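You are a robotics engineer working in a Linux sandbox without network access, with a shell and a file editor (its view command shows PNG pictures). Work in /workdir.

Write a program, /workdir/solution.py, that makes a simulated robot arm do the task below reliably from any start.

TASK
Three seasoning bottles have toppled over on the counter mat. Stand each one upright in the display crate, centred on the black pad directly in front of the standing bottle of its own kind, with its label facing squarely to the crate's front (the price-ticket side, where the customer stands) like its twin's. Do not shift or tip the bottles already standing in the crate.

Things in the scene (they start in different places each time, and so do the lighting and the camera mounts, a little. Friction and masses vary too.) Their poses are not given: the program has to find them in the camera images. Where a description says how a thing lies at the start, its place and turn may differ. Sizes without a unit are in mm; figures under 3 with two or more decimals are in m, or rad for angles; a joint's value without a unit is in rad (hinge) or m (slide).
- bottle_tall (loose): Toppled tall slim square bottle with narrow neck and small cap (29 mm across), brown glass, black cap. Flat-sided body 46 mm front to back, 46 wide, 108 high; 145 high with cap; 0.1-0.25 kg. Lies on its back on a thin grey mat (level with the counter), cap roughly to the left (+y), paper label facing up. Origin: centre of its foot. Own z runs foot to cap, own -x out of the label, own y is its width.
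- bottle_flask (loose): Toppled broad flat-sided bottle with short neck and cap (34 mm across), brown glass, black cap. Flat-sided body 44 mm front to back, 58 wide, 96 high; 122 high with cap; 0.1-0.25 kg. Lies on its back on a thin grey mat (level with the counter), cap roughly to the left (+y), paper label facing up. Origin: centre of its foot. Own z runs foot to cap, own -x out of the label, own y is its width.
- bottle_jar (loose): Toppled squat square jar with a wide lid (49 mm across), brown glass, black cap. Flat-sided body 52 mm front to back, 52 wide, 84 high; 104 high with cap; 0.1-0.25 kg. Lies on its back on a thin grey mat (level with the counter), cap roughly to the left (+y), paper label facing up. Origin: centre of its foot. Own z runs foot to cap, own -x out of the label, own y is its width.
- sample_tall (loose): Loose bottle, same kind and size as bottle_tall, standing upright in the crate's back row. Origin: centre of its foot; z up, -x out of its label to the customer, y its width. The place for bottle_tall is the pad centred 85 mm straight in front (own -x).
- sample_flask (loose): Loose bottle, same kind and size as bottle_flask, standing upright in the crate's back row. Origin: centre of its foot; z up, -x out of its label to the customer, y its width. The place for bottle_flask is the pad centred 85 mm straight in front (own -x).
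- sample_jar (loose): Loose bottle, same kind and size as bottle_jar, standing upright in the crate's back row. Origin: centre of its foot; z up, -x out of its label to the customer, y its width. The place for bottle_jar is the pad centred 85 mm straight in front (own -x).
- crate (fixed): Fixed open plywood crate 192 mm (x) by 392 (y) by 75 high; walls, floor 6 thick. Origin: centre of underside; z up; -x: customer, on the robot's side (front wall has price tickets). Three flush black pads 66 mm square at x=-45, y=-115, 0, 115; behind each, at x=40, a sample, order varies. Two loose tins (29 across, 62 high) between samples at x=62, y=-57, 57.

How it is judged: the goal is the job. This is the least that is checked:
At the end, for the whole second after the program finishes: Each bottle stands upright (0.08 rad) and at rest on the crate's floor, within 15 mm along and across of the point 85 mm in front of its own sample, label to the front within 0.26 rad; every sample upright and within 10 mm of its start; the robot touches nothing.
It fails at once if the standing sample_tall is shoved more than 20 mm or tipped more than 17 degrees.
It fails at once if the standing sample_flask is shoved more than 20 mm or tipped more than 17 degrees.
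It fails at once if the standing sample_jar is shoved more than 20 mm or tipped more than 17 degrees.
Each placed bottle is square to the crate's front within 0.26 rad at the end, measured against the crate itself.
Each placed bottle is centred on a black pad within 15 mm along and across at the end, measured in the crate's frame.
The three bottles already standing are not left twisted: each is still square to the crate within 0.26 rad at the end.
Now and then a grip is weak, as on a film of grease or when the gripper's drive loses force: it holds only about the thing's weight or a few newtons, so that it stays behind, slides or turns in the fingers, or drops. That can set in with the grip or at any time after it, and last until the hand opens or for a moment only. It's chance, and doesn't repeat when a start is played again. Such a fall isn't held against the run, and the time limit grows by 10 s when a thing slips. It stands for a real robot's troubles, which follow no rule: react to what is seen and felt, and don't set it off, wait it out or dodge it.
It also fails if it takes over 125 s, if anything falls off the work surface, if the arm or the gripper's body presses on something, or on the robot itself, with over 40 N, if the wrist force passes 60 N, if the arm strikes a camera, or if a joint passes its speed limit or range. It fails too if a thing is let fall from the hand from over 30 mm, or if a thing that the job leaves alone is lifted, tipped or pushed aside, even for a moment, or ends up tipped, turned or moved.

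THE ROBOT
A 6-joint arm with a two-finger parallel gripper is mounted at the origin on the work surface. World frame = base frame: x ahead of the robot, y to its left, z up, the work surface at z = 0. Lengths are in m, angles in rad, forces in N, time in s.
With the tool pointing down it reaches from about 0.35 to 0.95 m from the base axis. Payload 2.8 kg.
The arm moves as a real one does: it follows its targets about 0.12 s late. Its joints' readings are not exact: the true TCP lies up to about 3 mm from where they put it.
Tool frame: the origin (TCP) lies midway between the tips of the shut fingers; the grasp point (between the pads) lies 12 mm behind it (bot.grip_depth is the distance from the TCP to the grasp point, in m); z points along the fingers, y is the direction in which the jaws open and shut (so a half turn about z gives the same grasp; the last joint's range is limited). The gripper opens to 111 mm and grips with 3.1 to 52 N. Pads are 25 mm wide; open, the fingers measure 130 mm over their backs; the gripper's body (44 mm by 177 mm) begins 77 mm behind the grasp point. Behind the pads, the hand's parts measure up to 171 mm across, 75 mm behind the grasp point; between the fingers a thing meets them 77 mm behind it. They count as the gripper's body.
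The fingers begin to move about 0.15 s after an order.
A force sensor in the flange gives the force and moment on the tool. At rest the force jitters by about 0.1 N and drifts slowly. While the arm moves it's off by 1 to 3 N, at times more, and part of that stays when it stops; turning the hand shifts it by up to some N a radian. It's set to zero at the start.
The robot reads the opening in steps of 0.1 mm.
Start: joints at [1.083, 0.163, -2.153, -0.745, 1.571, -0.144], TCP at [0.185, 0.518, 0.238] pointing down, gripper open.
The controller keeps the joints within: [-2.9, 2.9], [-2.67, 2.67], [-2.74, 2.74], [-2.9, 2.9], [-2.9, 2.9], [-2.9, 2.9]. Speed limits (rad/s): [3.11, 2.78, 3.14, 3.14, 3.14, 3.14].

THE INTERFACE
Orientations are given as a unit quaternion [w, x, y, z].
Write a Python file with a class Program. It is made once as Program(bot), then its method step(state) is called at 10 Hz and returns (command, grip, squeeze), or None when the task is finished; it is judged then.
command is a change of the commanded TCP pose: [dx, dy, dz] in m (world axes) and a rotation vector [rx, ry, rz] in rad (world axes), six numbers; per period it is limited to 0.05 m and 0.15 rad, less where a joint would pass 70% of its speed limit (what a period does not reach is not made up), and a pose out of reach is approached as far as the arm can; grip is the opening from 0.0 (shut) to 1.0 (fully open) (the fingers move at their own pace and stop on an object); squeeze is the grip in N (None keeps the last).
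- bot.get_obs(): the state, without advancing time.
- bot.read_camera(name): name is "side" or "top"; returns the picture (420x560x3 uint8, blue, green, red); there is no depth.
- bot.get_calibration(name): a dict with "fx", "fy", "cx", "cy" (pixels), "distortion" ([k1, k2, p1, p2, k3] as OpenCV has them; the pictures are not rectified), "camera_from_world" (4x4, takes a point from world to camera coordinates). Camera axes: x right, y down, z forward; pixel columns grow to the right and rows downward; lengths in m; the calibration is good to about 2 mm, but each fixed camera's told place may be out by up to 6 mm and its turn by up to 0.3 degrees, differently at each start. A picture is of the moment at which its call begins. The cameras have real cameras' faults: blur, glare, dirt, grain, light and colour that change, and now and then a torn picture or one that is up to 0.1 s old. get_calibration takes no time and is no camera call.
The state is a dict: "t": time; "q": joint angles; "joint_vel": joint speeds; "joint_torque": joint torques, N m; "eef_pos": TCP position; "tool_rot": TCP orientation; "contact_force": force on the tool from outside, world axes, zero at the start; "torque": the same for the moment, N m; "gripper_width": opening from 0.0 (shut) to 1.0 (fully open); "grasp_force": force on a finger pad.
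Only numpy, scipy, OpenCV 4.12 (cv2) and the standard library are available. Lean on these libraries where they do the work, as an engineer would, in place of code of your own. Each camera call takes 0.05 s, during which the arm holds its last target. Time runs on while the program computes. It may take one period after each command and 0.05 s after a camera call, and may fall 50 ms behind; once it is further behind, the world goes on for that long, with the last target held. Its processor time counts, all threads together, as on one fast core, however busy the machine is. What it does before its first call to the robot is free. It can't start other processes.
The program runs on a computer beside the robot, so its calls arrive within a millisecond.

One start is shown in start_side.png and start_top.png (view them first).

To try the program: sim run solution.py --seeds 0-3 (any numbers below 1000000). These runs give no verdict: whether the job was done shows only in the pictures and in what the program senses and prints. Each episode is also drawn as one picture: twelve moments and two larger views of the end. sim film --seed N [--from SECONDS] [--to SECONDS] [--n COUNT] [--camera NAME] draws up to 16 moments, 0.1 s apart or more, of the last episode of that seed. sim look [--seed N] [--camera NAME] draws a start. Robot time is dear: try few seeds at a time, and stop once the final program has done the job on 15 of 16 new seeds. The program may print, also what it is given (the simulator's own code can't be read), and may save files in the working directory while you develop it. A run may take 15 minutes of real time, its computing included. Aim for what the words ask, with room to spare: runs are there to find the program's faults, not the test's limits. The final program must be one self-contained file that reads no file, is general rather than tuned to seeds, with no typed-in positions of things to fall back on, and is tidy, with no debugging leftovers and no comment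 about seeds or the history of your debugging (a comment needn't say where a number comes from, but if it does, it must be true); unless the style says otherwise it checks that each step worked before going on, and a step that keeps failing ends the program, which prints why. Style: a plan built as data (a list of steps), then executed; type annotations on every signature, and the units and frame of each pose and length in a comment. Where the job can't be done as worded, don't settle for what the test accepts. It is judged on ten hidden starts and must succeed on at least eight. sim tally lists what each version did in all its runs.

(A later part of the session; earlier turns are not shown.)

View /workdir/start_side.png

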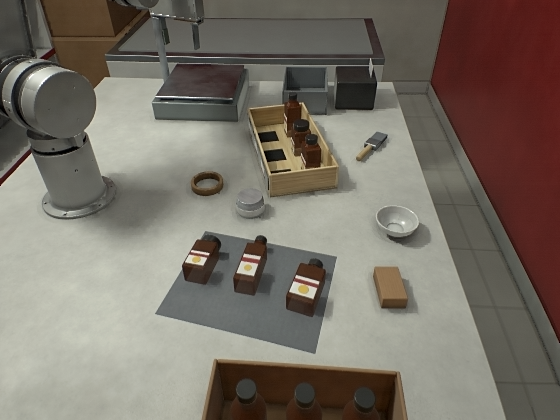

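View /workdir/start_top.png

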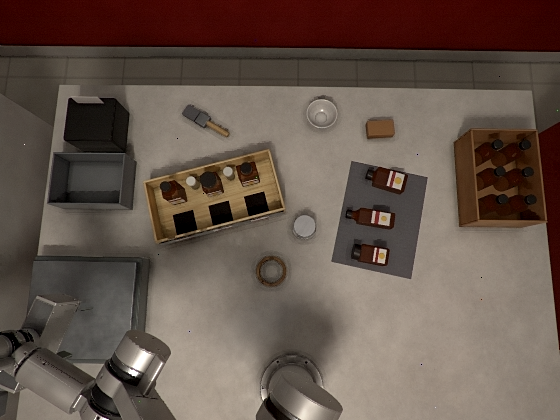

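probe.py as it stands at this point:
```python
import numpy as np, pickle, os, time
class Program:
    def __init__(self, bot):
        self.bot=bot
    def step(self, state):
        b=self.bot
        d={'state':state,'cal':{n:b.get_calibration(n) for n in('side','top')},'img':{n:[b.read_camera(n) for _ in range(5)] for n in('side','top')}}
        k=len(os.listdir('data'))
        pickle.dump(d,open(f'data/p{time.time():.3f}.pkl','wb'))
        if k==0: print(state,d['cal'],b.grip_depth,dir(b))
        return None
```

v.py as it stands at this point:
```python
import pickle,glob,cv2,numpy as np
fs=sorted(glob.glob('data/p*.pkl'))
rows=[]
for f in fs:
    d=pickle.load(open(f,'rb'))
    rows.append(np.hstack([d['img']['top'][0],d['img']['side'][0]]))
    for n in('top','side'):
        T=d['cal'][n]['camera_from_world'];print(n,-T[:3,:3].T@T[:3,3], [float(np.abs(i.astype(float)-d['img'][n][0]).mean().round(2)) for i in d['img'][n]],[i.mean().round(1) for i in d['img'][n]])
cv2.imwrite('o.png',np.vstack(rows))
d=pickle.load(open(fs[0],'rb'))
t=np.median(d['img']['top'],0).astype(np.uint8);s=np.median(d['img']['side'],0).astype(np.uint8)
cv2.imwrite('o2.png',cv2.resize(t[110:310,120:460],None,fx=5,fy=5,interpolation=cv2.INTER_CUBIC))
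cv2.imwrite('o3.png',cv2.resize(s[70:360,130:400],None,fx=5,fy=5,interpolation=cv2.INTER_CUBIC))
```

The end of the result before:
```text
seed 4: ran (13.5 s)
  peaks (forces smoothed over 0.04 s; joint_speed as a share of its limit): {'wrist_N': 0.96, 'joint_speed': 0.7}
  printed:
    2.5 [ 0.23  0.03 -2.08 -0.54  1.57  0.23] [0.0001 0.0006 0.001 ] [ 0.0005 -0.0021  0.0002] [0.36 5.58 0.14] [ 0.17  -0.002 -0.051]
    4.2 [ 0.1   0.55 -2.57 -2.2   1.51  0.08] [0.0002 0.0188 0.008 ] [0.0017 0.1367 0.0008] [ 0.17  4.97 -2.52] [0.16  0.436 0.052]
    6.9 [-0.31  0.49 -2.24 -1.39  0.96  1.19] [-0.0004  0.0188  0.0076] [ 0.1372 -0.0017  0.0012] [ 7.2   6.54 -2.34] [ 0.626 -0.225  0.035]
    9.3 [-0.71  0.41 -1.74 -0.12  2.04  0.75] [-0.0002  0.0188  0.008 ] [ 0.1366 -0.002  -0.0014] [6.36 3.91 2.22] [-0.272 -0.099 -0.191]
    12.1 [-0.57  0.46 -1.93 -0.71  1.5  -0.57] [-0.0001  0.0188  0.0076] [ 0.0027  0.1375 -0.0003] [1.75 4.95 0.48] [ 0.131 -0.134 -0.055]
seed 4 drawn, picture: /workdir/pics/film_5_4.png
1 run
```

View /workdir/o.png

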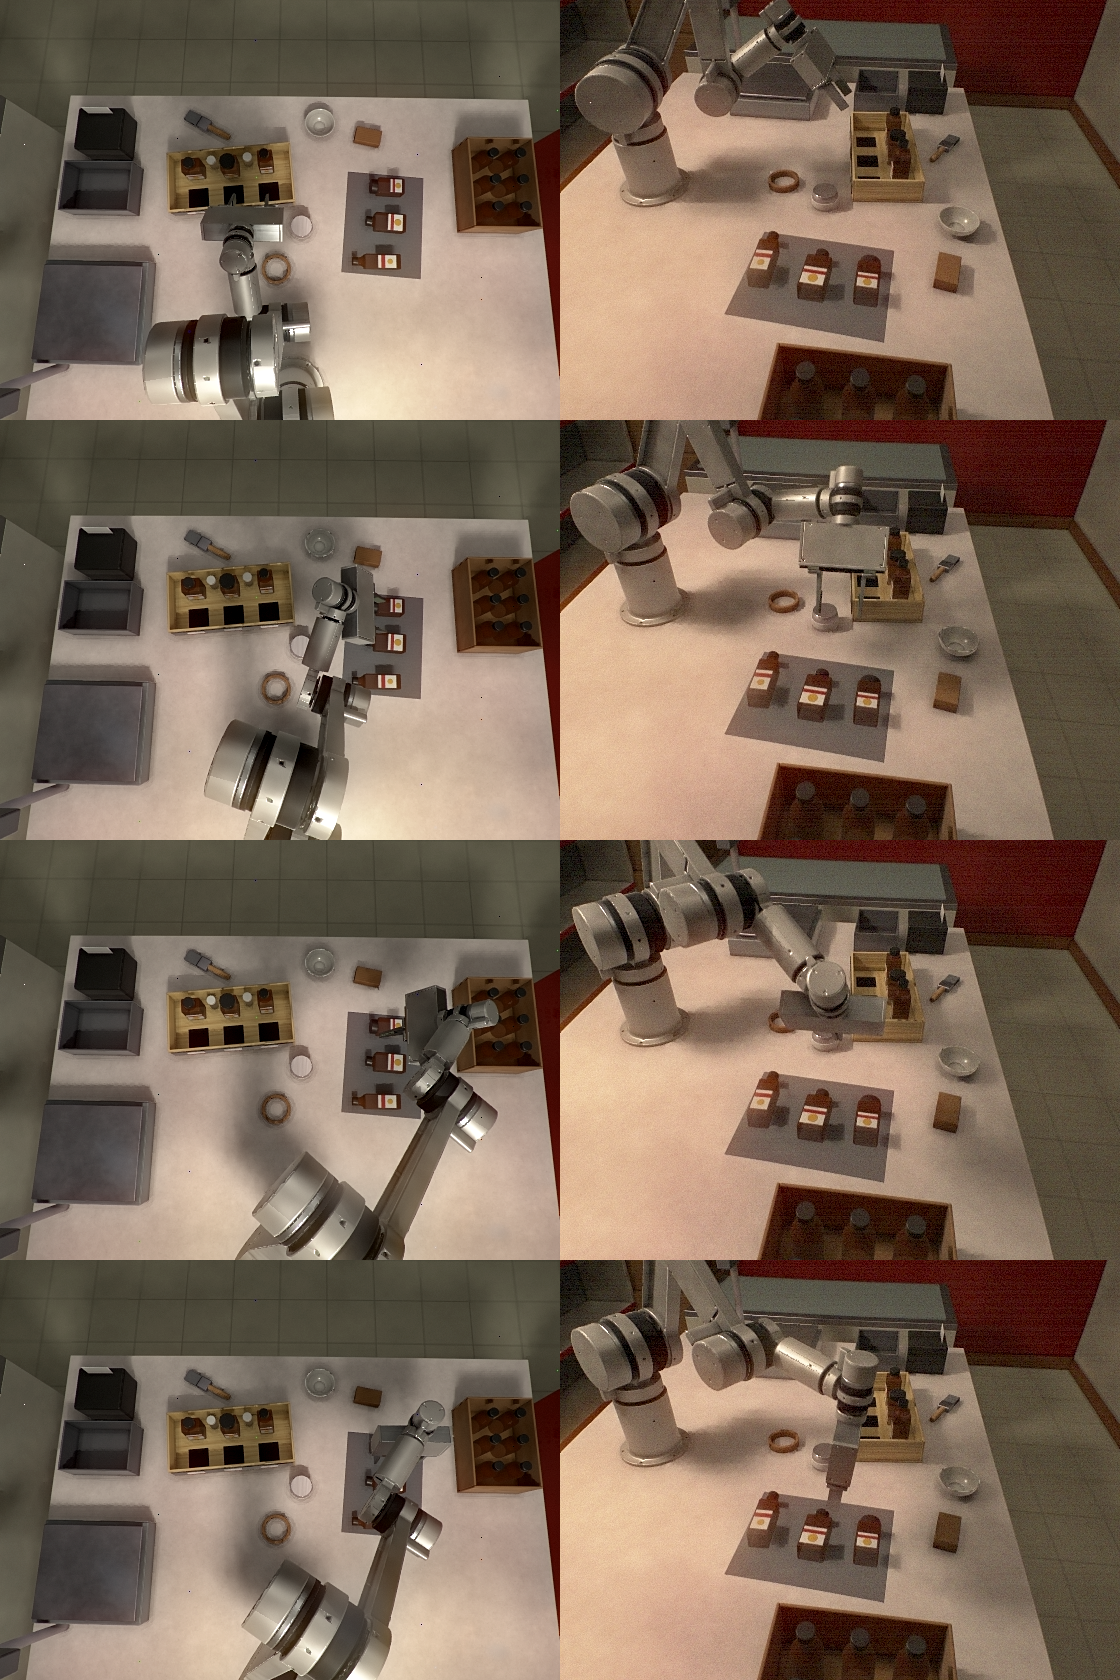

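```bash
cd /workdir; cat > kin.py <<'E'
import pickle,numpy as np,cv2
from scipy.spatial.transform import Rotation as R
from scipy.optimize import least_squares
l,im,c=pickle.load(open('kin.pkl','rb'))
Q=np.array([s['q'] for s in l]);P=np.array([s['eef_pos'] for s in l]);O=R.from_quat([s['tool_rot'] for s in l],scalar_first=True)
# POE fit
def fk(x,q):
    p=np.tile(x[36:39],(len(q),1));r=R.from_rotvec(np.tile(x[39:42],(len(q),1)))
    for j in range(5,-1,-1):
        w=x[6*j:6*j+3];w=w/np.linalg.norm(w);o=x[6*j+3:6*j+6];rj=R.from_rotvec(q[:,j:j+1]*w)
        p=rj.apply(p-o)+o;r=rj*r
    return p,r
def res(x):
    p,r=fk(x,Q);return np.r_[(p-P).ravel(),.3*(r*O.inv()).as_rotvec().ravel(),1e-4*(x-x0)]
best=None
rng=np.random.default_rng(0)
for k in range(8):
    x0=np.r_[0,0,1,0,0,0, 0,1,0,0,0,.2, 0,-1,0,0,0,.6, 0,1,0,0,0,1., 0,0,1,0,0,1., 0,1,0,0,0,1.2, 0,.2,1.2,rng.normal(size=3)]
    if k%2:x0[26]=-1
    if k//2%2:x0[31]=-1
    r=least_squares(res,x0,max_nfev=60)
    if best is None or r.cost<best.cost:best=r
x=best.x;print(best.cost,np.abs(best.fun[:-42]).max())
for j in range(6):
    w=x[6*j:6*j+3]/np.linalg.norm(x[6*j:6*j+3]);o=x[6*j+3:6*j+6];print(w.round(3),(o-w*(o@w)).round(4))
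print(x[36:39].round(4),R.from_rotvec(x[39:]).as_matrix().round(3))
for s in l[20:60]:print(round(s['t'],2),s['joint_vel'].round(2),s['contact_force'].round(2),s['torque'].round(3),round(s['gripper_width'],3))
cv2.imwrite('o.png',np.hstack([cv2.resize(im[1][1]['side'][0:140,40:320],None,fx=4,fy=4,interpolation=2)[:560],cv2.resize(im[2][1]['side'][70:210,210:350],None,fx=4,fy=4,interpolation=2)]))
E
python3 kin.py
```

View /workdir/o.png

View /workdir/pics/film_5_4.png

```text
1.9415010923432168e-08 2.012489231928427e-07
[ 0. -0.  1.] [ 0. -0. -0.]
[ 0.  1. -0.] [-0.      0.      0.2974]
[-0. -1.  0.] [-0.      0.      0.7136]
[ 0.  1. -0.] [-0.      0.      1.0642]
[-0.  0.  1.] [ 0.      0.0791 -0.    ]
[-0. -1.  0.] [-0.      0.      1.2833]
[-0.     -0.1527  1.2833] [[-0. -1. -0.]
 [ 0.  0. -1.]
 [ 1. -0.  0.]]
2.0 [-0.02  0.04  0.03  0.01  0.    0.02] [ 1.26  5.01 -0.04] [ 0.139 -0.058 -0.05 ] 1.001
2.1 [0.   0.   0.01 0.   0.   0.  ] [0.77 4.95 0.04] [ 0.157 -0.019 -0.041] 1.001
2.2 [-0.   -0.    0.01  0.   -0.    0.  ] [0.4  5.6  0.19] [ 0.16  -0.004 -0.052] 1.001
2.3 [ 0. -0.  0.  0.  0.  0.] [-0.17  5.54 -0.07] [ 0.165  0.004 -0.054] 1.001
2.4 [ 0.  0.  0. -0.  0.  0.] [0.12 5.44 0.12] [ 0.167  0.004 -0.05 ] 1.001
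2.5 [-0.    0.01  0.   -0.    0.   -0.  ] [0.36 5.58 0.14] [ 0.17  -0.002 -0.051] 1.001
2.7 [ 0.    0.   -0.   -0.03 -0.03  0.  ] [-0.28  5.74 -0.39] [ 0.173  0.026 -0.061] 1.001
2.8 [-0.05 -0.   -0.37 -0.75 -0.09 -0.04] [1.11 5.63 1.03] [ 0.199 -0.056 -0.041] 0.976
2.9 [-0.11 -0.   -0.73 -1.43 -0.14 -0.12] [0.91 5.96 0.47] [ 0.188  0.019 -0.03 ] 0.88
3.0 [-0.15  0.15 -0.89 -1.96 -0.15 -0.18] [ 0.14  6.04 -0.59] [ 0.18   0.099 -0.021] 0.771
3.1 [-0.17  0.43 -0.83 -2.16 -0.12 -0.2 ] [-0.76  5.35 -0.35] [ 0.169  0.184 -0.02 ] 0.709
3.2 [-0.17  0.69 -0.67 -2.19 -0.08 -0.21] [ 1.14  5.14 -0.91] [0.167 0.221 0.009] 0.701
3.3 [-0.18  0.9  -0.53 -2.2  -0.03 -0.21] [ 0.83  5.58 -0.41] [0.182 0.274 0.023] 0.699
3.4 [-0.18  1.05 -0.39 -2.2  -0.   -0.21] [ 1.07  5.5  -1.25] [0.17  0.315 0.034] 0.699
3.5 [-0.17  1.08 -0.25 -1.91  0.   -0.18] [ 0.26  5.53 -2.17] [0.174 0.371 0.042] 0.699
3.6 [-0.12  0.78 -0.11 -1.12 -0.   -0.1 ] [ 1.04  5.9  -1.95] [0.163 0.404 0.04 ] 0.699
3.7 [-0.04  0.25 -0.03 -0.37 -0.   -0.03] [-0.66  4.8  -2.9 ] [0.154 0.479 0.031] 0.699
3.8 [ 0.   -0.03 -0.03 -0.11  0.02 -0.01] [-0.18  5.26 -2.27] [0.174 0.426 0.054] 0.699
3.9 [-0.   -0.05 -0.03 -0.03  0.01 -0.01] [ 0.    5.68 -3.69] [0.197 0.435 0.068] 0.699
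4.0 [ 0.   -0.03 -0.01 -0.01  0.01 -0.  ] [ 0.1   4.86 -2.81] [0.169 0.433 0.062] 0.699
4.1 [ 0.   -0.   -0.01 -0.01  0.01 -0.  ] [-0.03  5.09 -2.75] [0.169 0.434 0.063] 0.699
4.2 [-0. -0. -0. -0.  0. -0.] [ 0.17  4.97 -2.52] [0.16  0.436 0.052] 0.699
4.4 [ 0.   -0.   -0.   -0.01 -0.    0.  ] [ 0.28  4.75 -2.35] [0.159 0.435 0.052] 0.699
4.5 [-0.04  0.   -0.01 -0.02 -0.1   0.15] [ 0.69  5.7  -2.93] [0.207 0.429 0.089] 0.699
4.6 [-0.08  0.   -0.01 -0.02 -0.19  0.25] [ 0.02  6.11 -3.07] [0.226 0.435 0.081] 0.699
4.7 [-0.12  0.02 -0.01 -0.01 -0.26  0.35] [-0.04  5.86 -1.85] [0.235 0.441 0.074] 0.699
4.8 [-0.15  0.04  0.    0.   -0.33  0.45] [ 0.59  5.48 -1.74] [0.265 0.427 0.072] 0.699
4.9 [-0.19  0.03 -0.   -0.   -0.39  0.55] [ 2.02  6.88 -2.85] [0.324 0.383 0.086] 0.699
5.0 [-0.22  0.01  0.    0.19 -0.44  0.63] [ 1.39  7.88 -2.25] [0.382 0.362 0.093] 0.699
5.1 [-0.25  0.    0.08  0.29 -0.47  0.71] [ 1.69  7.98 -3.22] [0.406 0.369 0.063] 0.699
5.2 [-0.28  0.    0.15  0.42 -0.48  0.77] [ 1.91  7.   -2.98] [0.441 0.302 0.071] 0.699
5.3 [-0.3  -0.03  0.19  0.55 -0.48  0.81] [ 2.36  8.28 -2.5 ] [0.512 0.269 0.069] 0.699
5.4 [-0.32 -0.09  0.24  0.66 -0.45  0.85] [ 2.78  8.2  -2.46] [0.567 0.211 0.066] 0.699
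5.5 [-0.33 -0.11  0.29  0.76 -0.42  0.86] [ 3.34  7.28 -2.3 ] [0.553 0.155 0.054] 0.699
5.6 [-0.33 -0.11  0.33  0.83 -0.37  0.85] [ 4.17  8.47 -2.54] [0.624 0.11  0.041] 0.699
5.7 [-0.31 -0.1   0.36  0.86 -0.32  0.82] [ 5.33  7.07 -1.31] [0.627 0.034 0.055] 0.699
5.8 [-0.29 -0.09  0.37  0.84 -0.26  0.76] [ 5.46  7.28 -1.43] [ 0.629 -0.018  0.04 ] 0.699
5.9 [-0.26 -0.06  0.36  0.78 -0.2   0.69] [ 4.6   7.26 -2.42] [ 0.651 -0.06   0.026] 0.699
6.0 [-0.22 -0.04  0.32  0.68 -0.15  0.58] [ 5.64  6.58 -3.01] [ 0.653 -0.119  0.027] 0.699
6.1 [-0.17 -0.02  0.27  0.55 -0.11  0.45] [ 5.96  7.25 -2.46] [ 0.626 -0.166  0.037] 0.699
```

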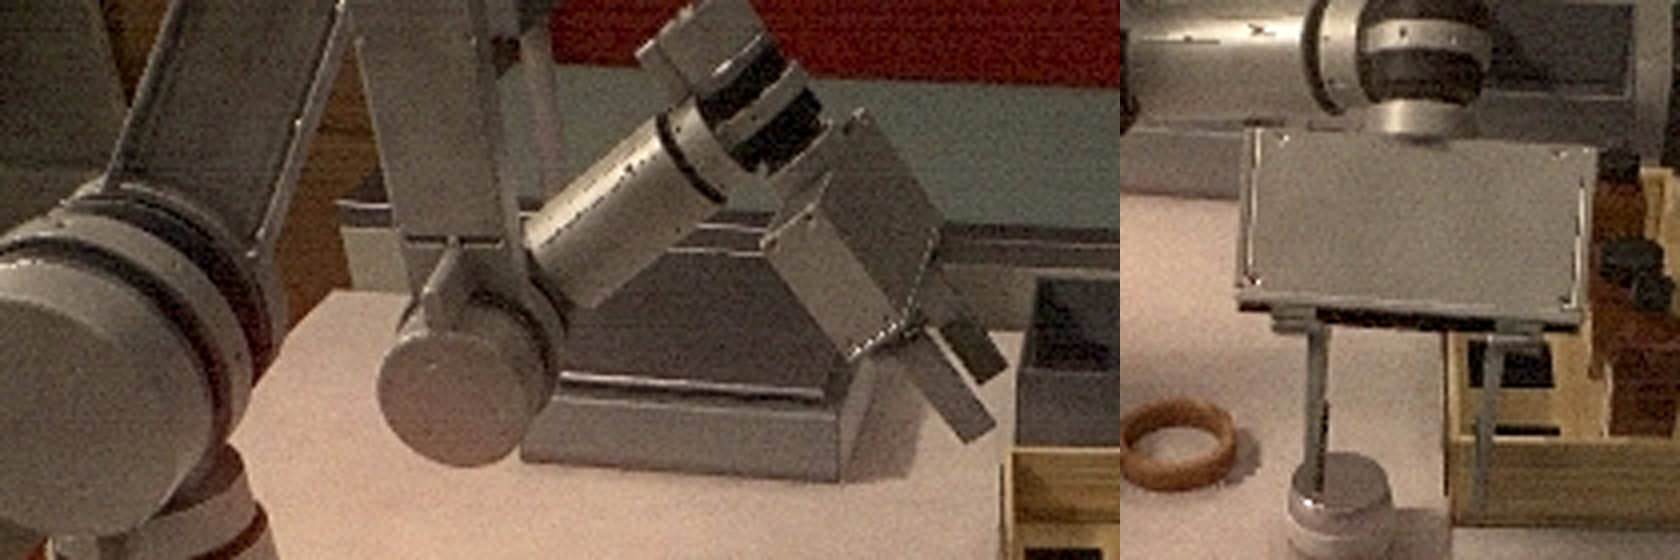

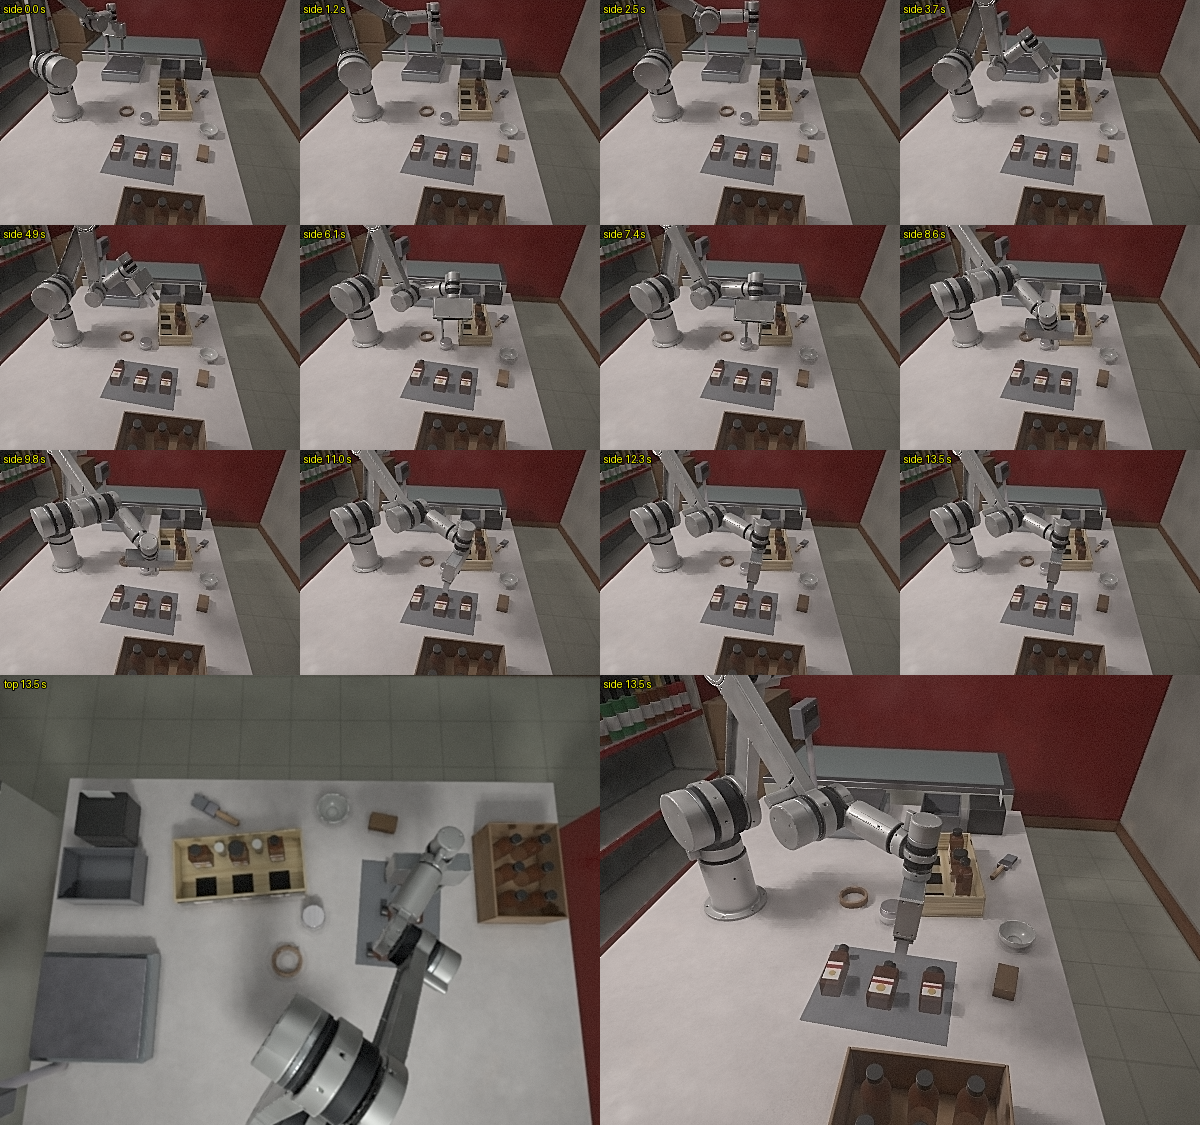

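```bash
cd /workdir; sed -i 's/range(5)/range(3)/' probe.py; sim run probe.py --seeds 5-20 | grep -c ran; cat > v.py <<'E'
import pickle,glob,cv2,numpy as np
fs=sorted(glob.glob('data/p*.pkl'))[4:]
T=[];S=[]
for f in fs:
    d=pickle.load(open(f,'rb'))
    T.append(cv2.resize(d['img']['top'][0][110:310,120:460],None,fx=1.45,fy=1.45,interpolation=2));S.append(cv2.resize(d['img']['side'][0][60:360,130:400],None,fx=1.4,fy=1.4,interpolation=2))
cv2.imwrite('o.png',np.vstack([np.hstack(T[i:i+4]) for i in range(0,16,4)]))
cv2.imwrite('o2.png',np.vstack([np.hstack(S[i:i+4]) for i in range(0,16,4)]))
E
python3 v.py
```

View /workdir/o.png

View /workdir/o2.png

```text
16
```

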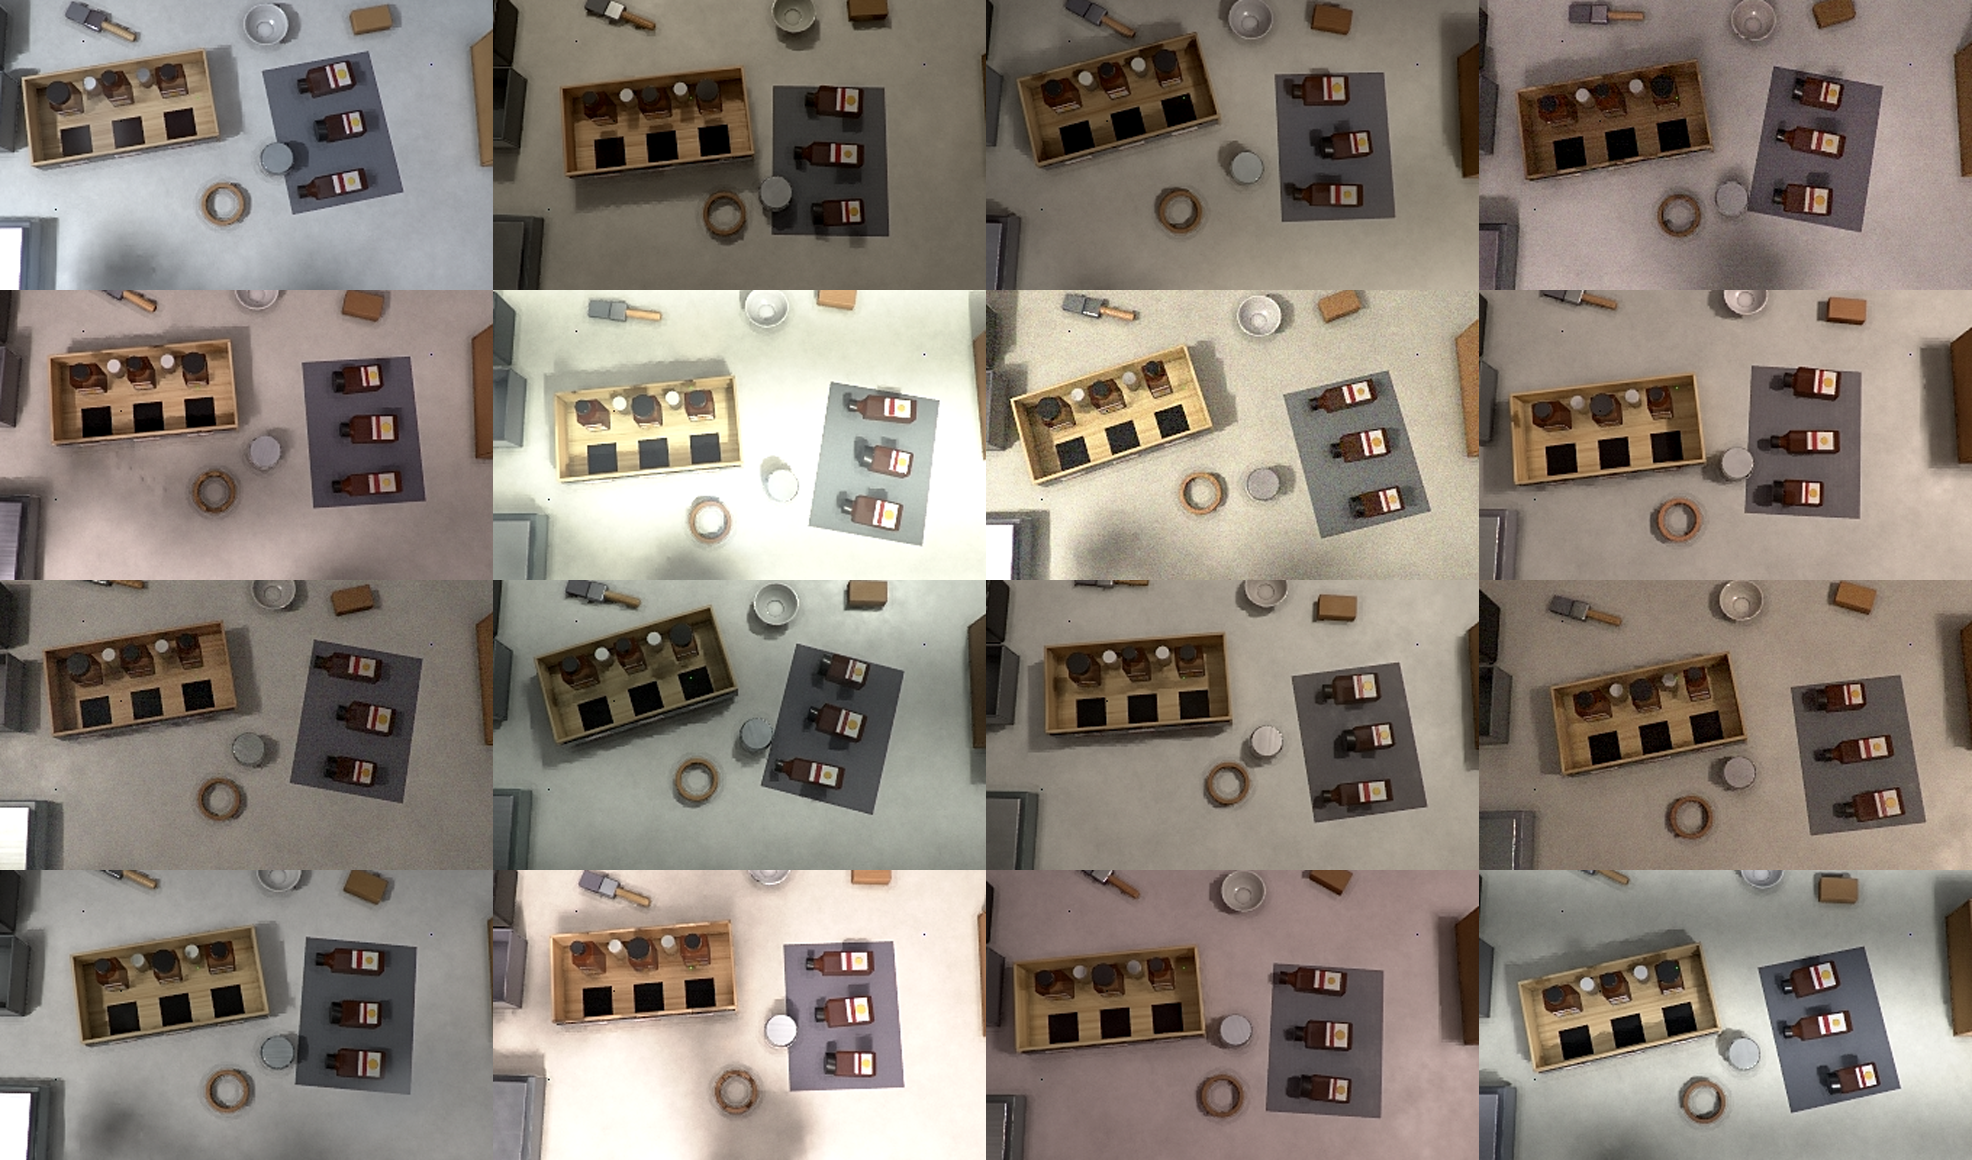

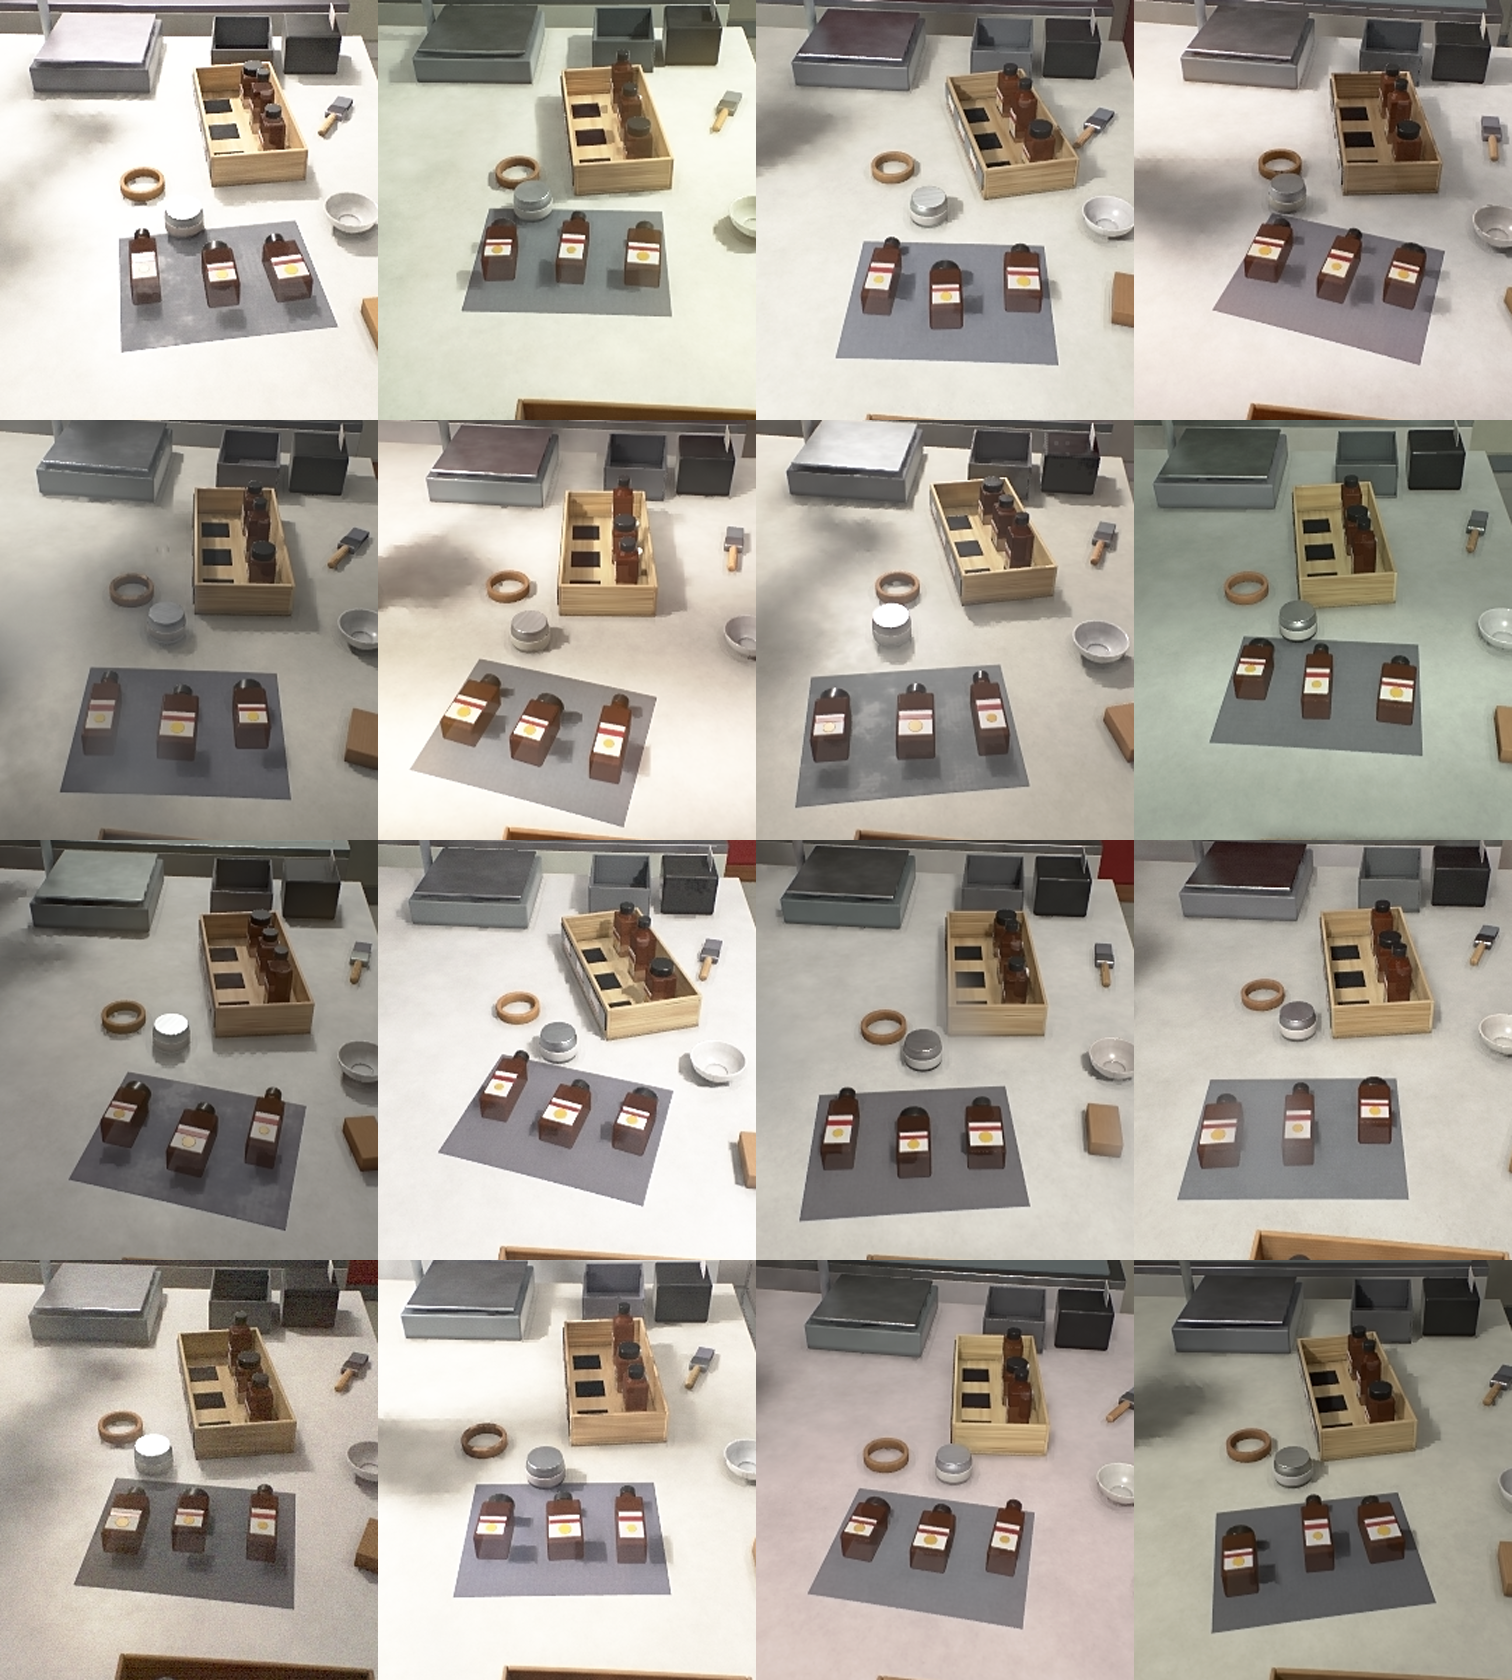

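```bash
cd /workdir; cat > v.py <<'E'
import pickle,glob,cv2,numpy as np
fs=sorted(glob.glob('data/p*.pkl'))
def prep(ims,box):
    a=np.array(ims,np.float32);g=a[:,box[0],box[1]].mean((1,2),keepdims=True);m=np.median(a/g,0)
    c=m[box].reshape(-1,3);return m/np.median(c,0)
rows=[]
for k in (0,5,7,9,10,12,16,17):
    d=pickle.load(open(fs[k],'rb'));r=[]
    for n,box in(('top',np.s_[110:310,120:460]),('side',np.s_[70:350,150:380])):
        m=prep(d['img'][n],box)[box];s=cv2.GaussianBlur(m,(0,0),.7)
        B,G,R=s.transpose(2,0,1);L=s.mean(2)
        red=(R-G-.6*np.abs(G-B-.25*(R-G))*1.5)/(L+.15)
        wood=(np.minimum(G,R)-B)/(L+.15)
        for x in (m*170,np.dstack([red*400]*3),np.dstack([wood*600]*3)):
            r.append(cv2.resize(np.clip(x,0,255).astype(np.uint8),None,fx=230/m.shape[0],fy=230/m.shape[0]))
    rows.append(np.hstack(r))
cv2.imwrite('o.png',np.vstack(rows))
r=[]
for k in (6,11,14):
    d=pickle.load(open(fs[k],'rb'))
    r.append(np.hstack([cv2.resize(np.clip(prep(d['img'][n],b)[b]*170,0,255).astype(np.uint8),(w,600),interpolation=2) for n,b,w in(('top',np.s_[150:270,310:420],550),('side',np.s_[210:330,170:350],900),('side',np.s_[80:200,240:360],600))]))
cv2.imwrite('o2.png',np.vstack(r))
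E
python3 v.py
```

View /workdir/o.png

View /workdir/o2.png

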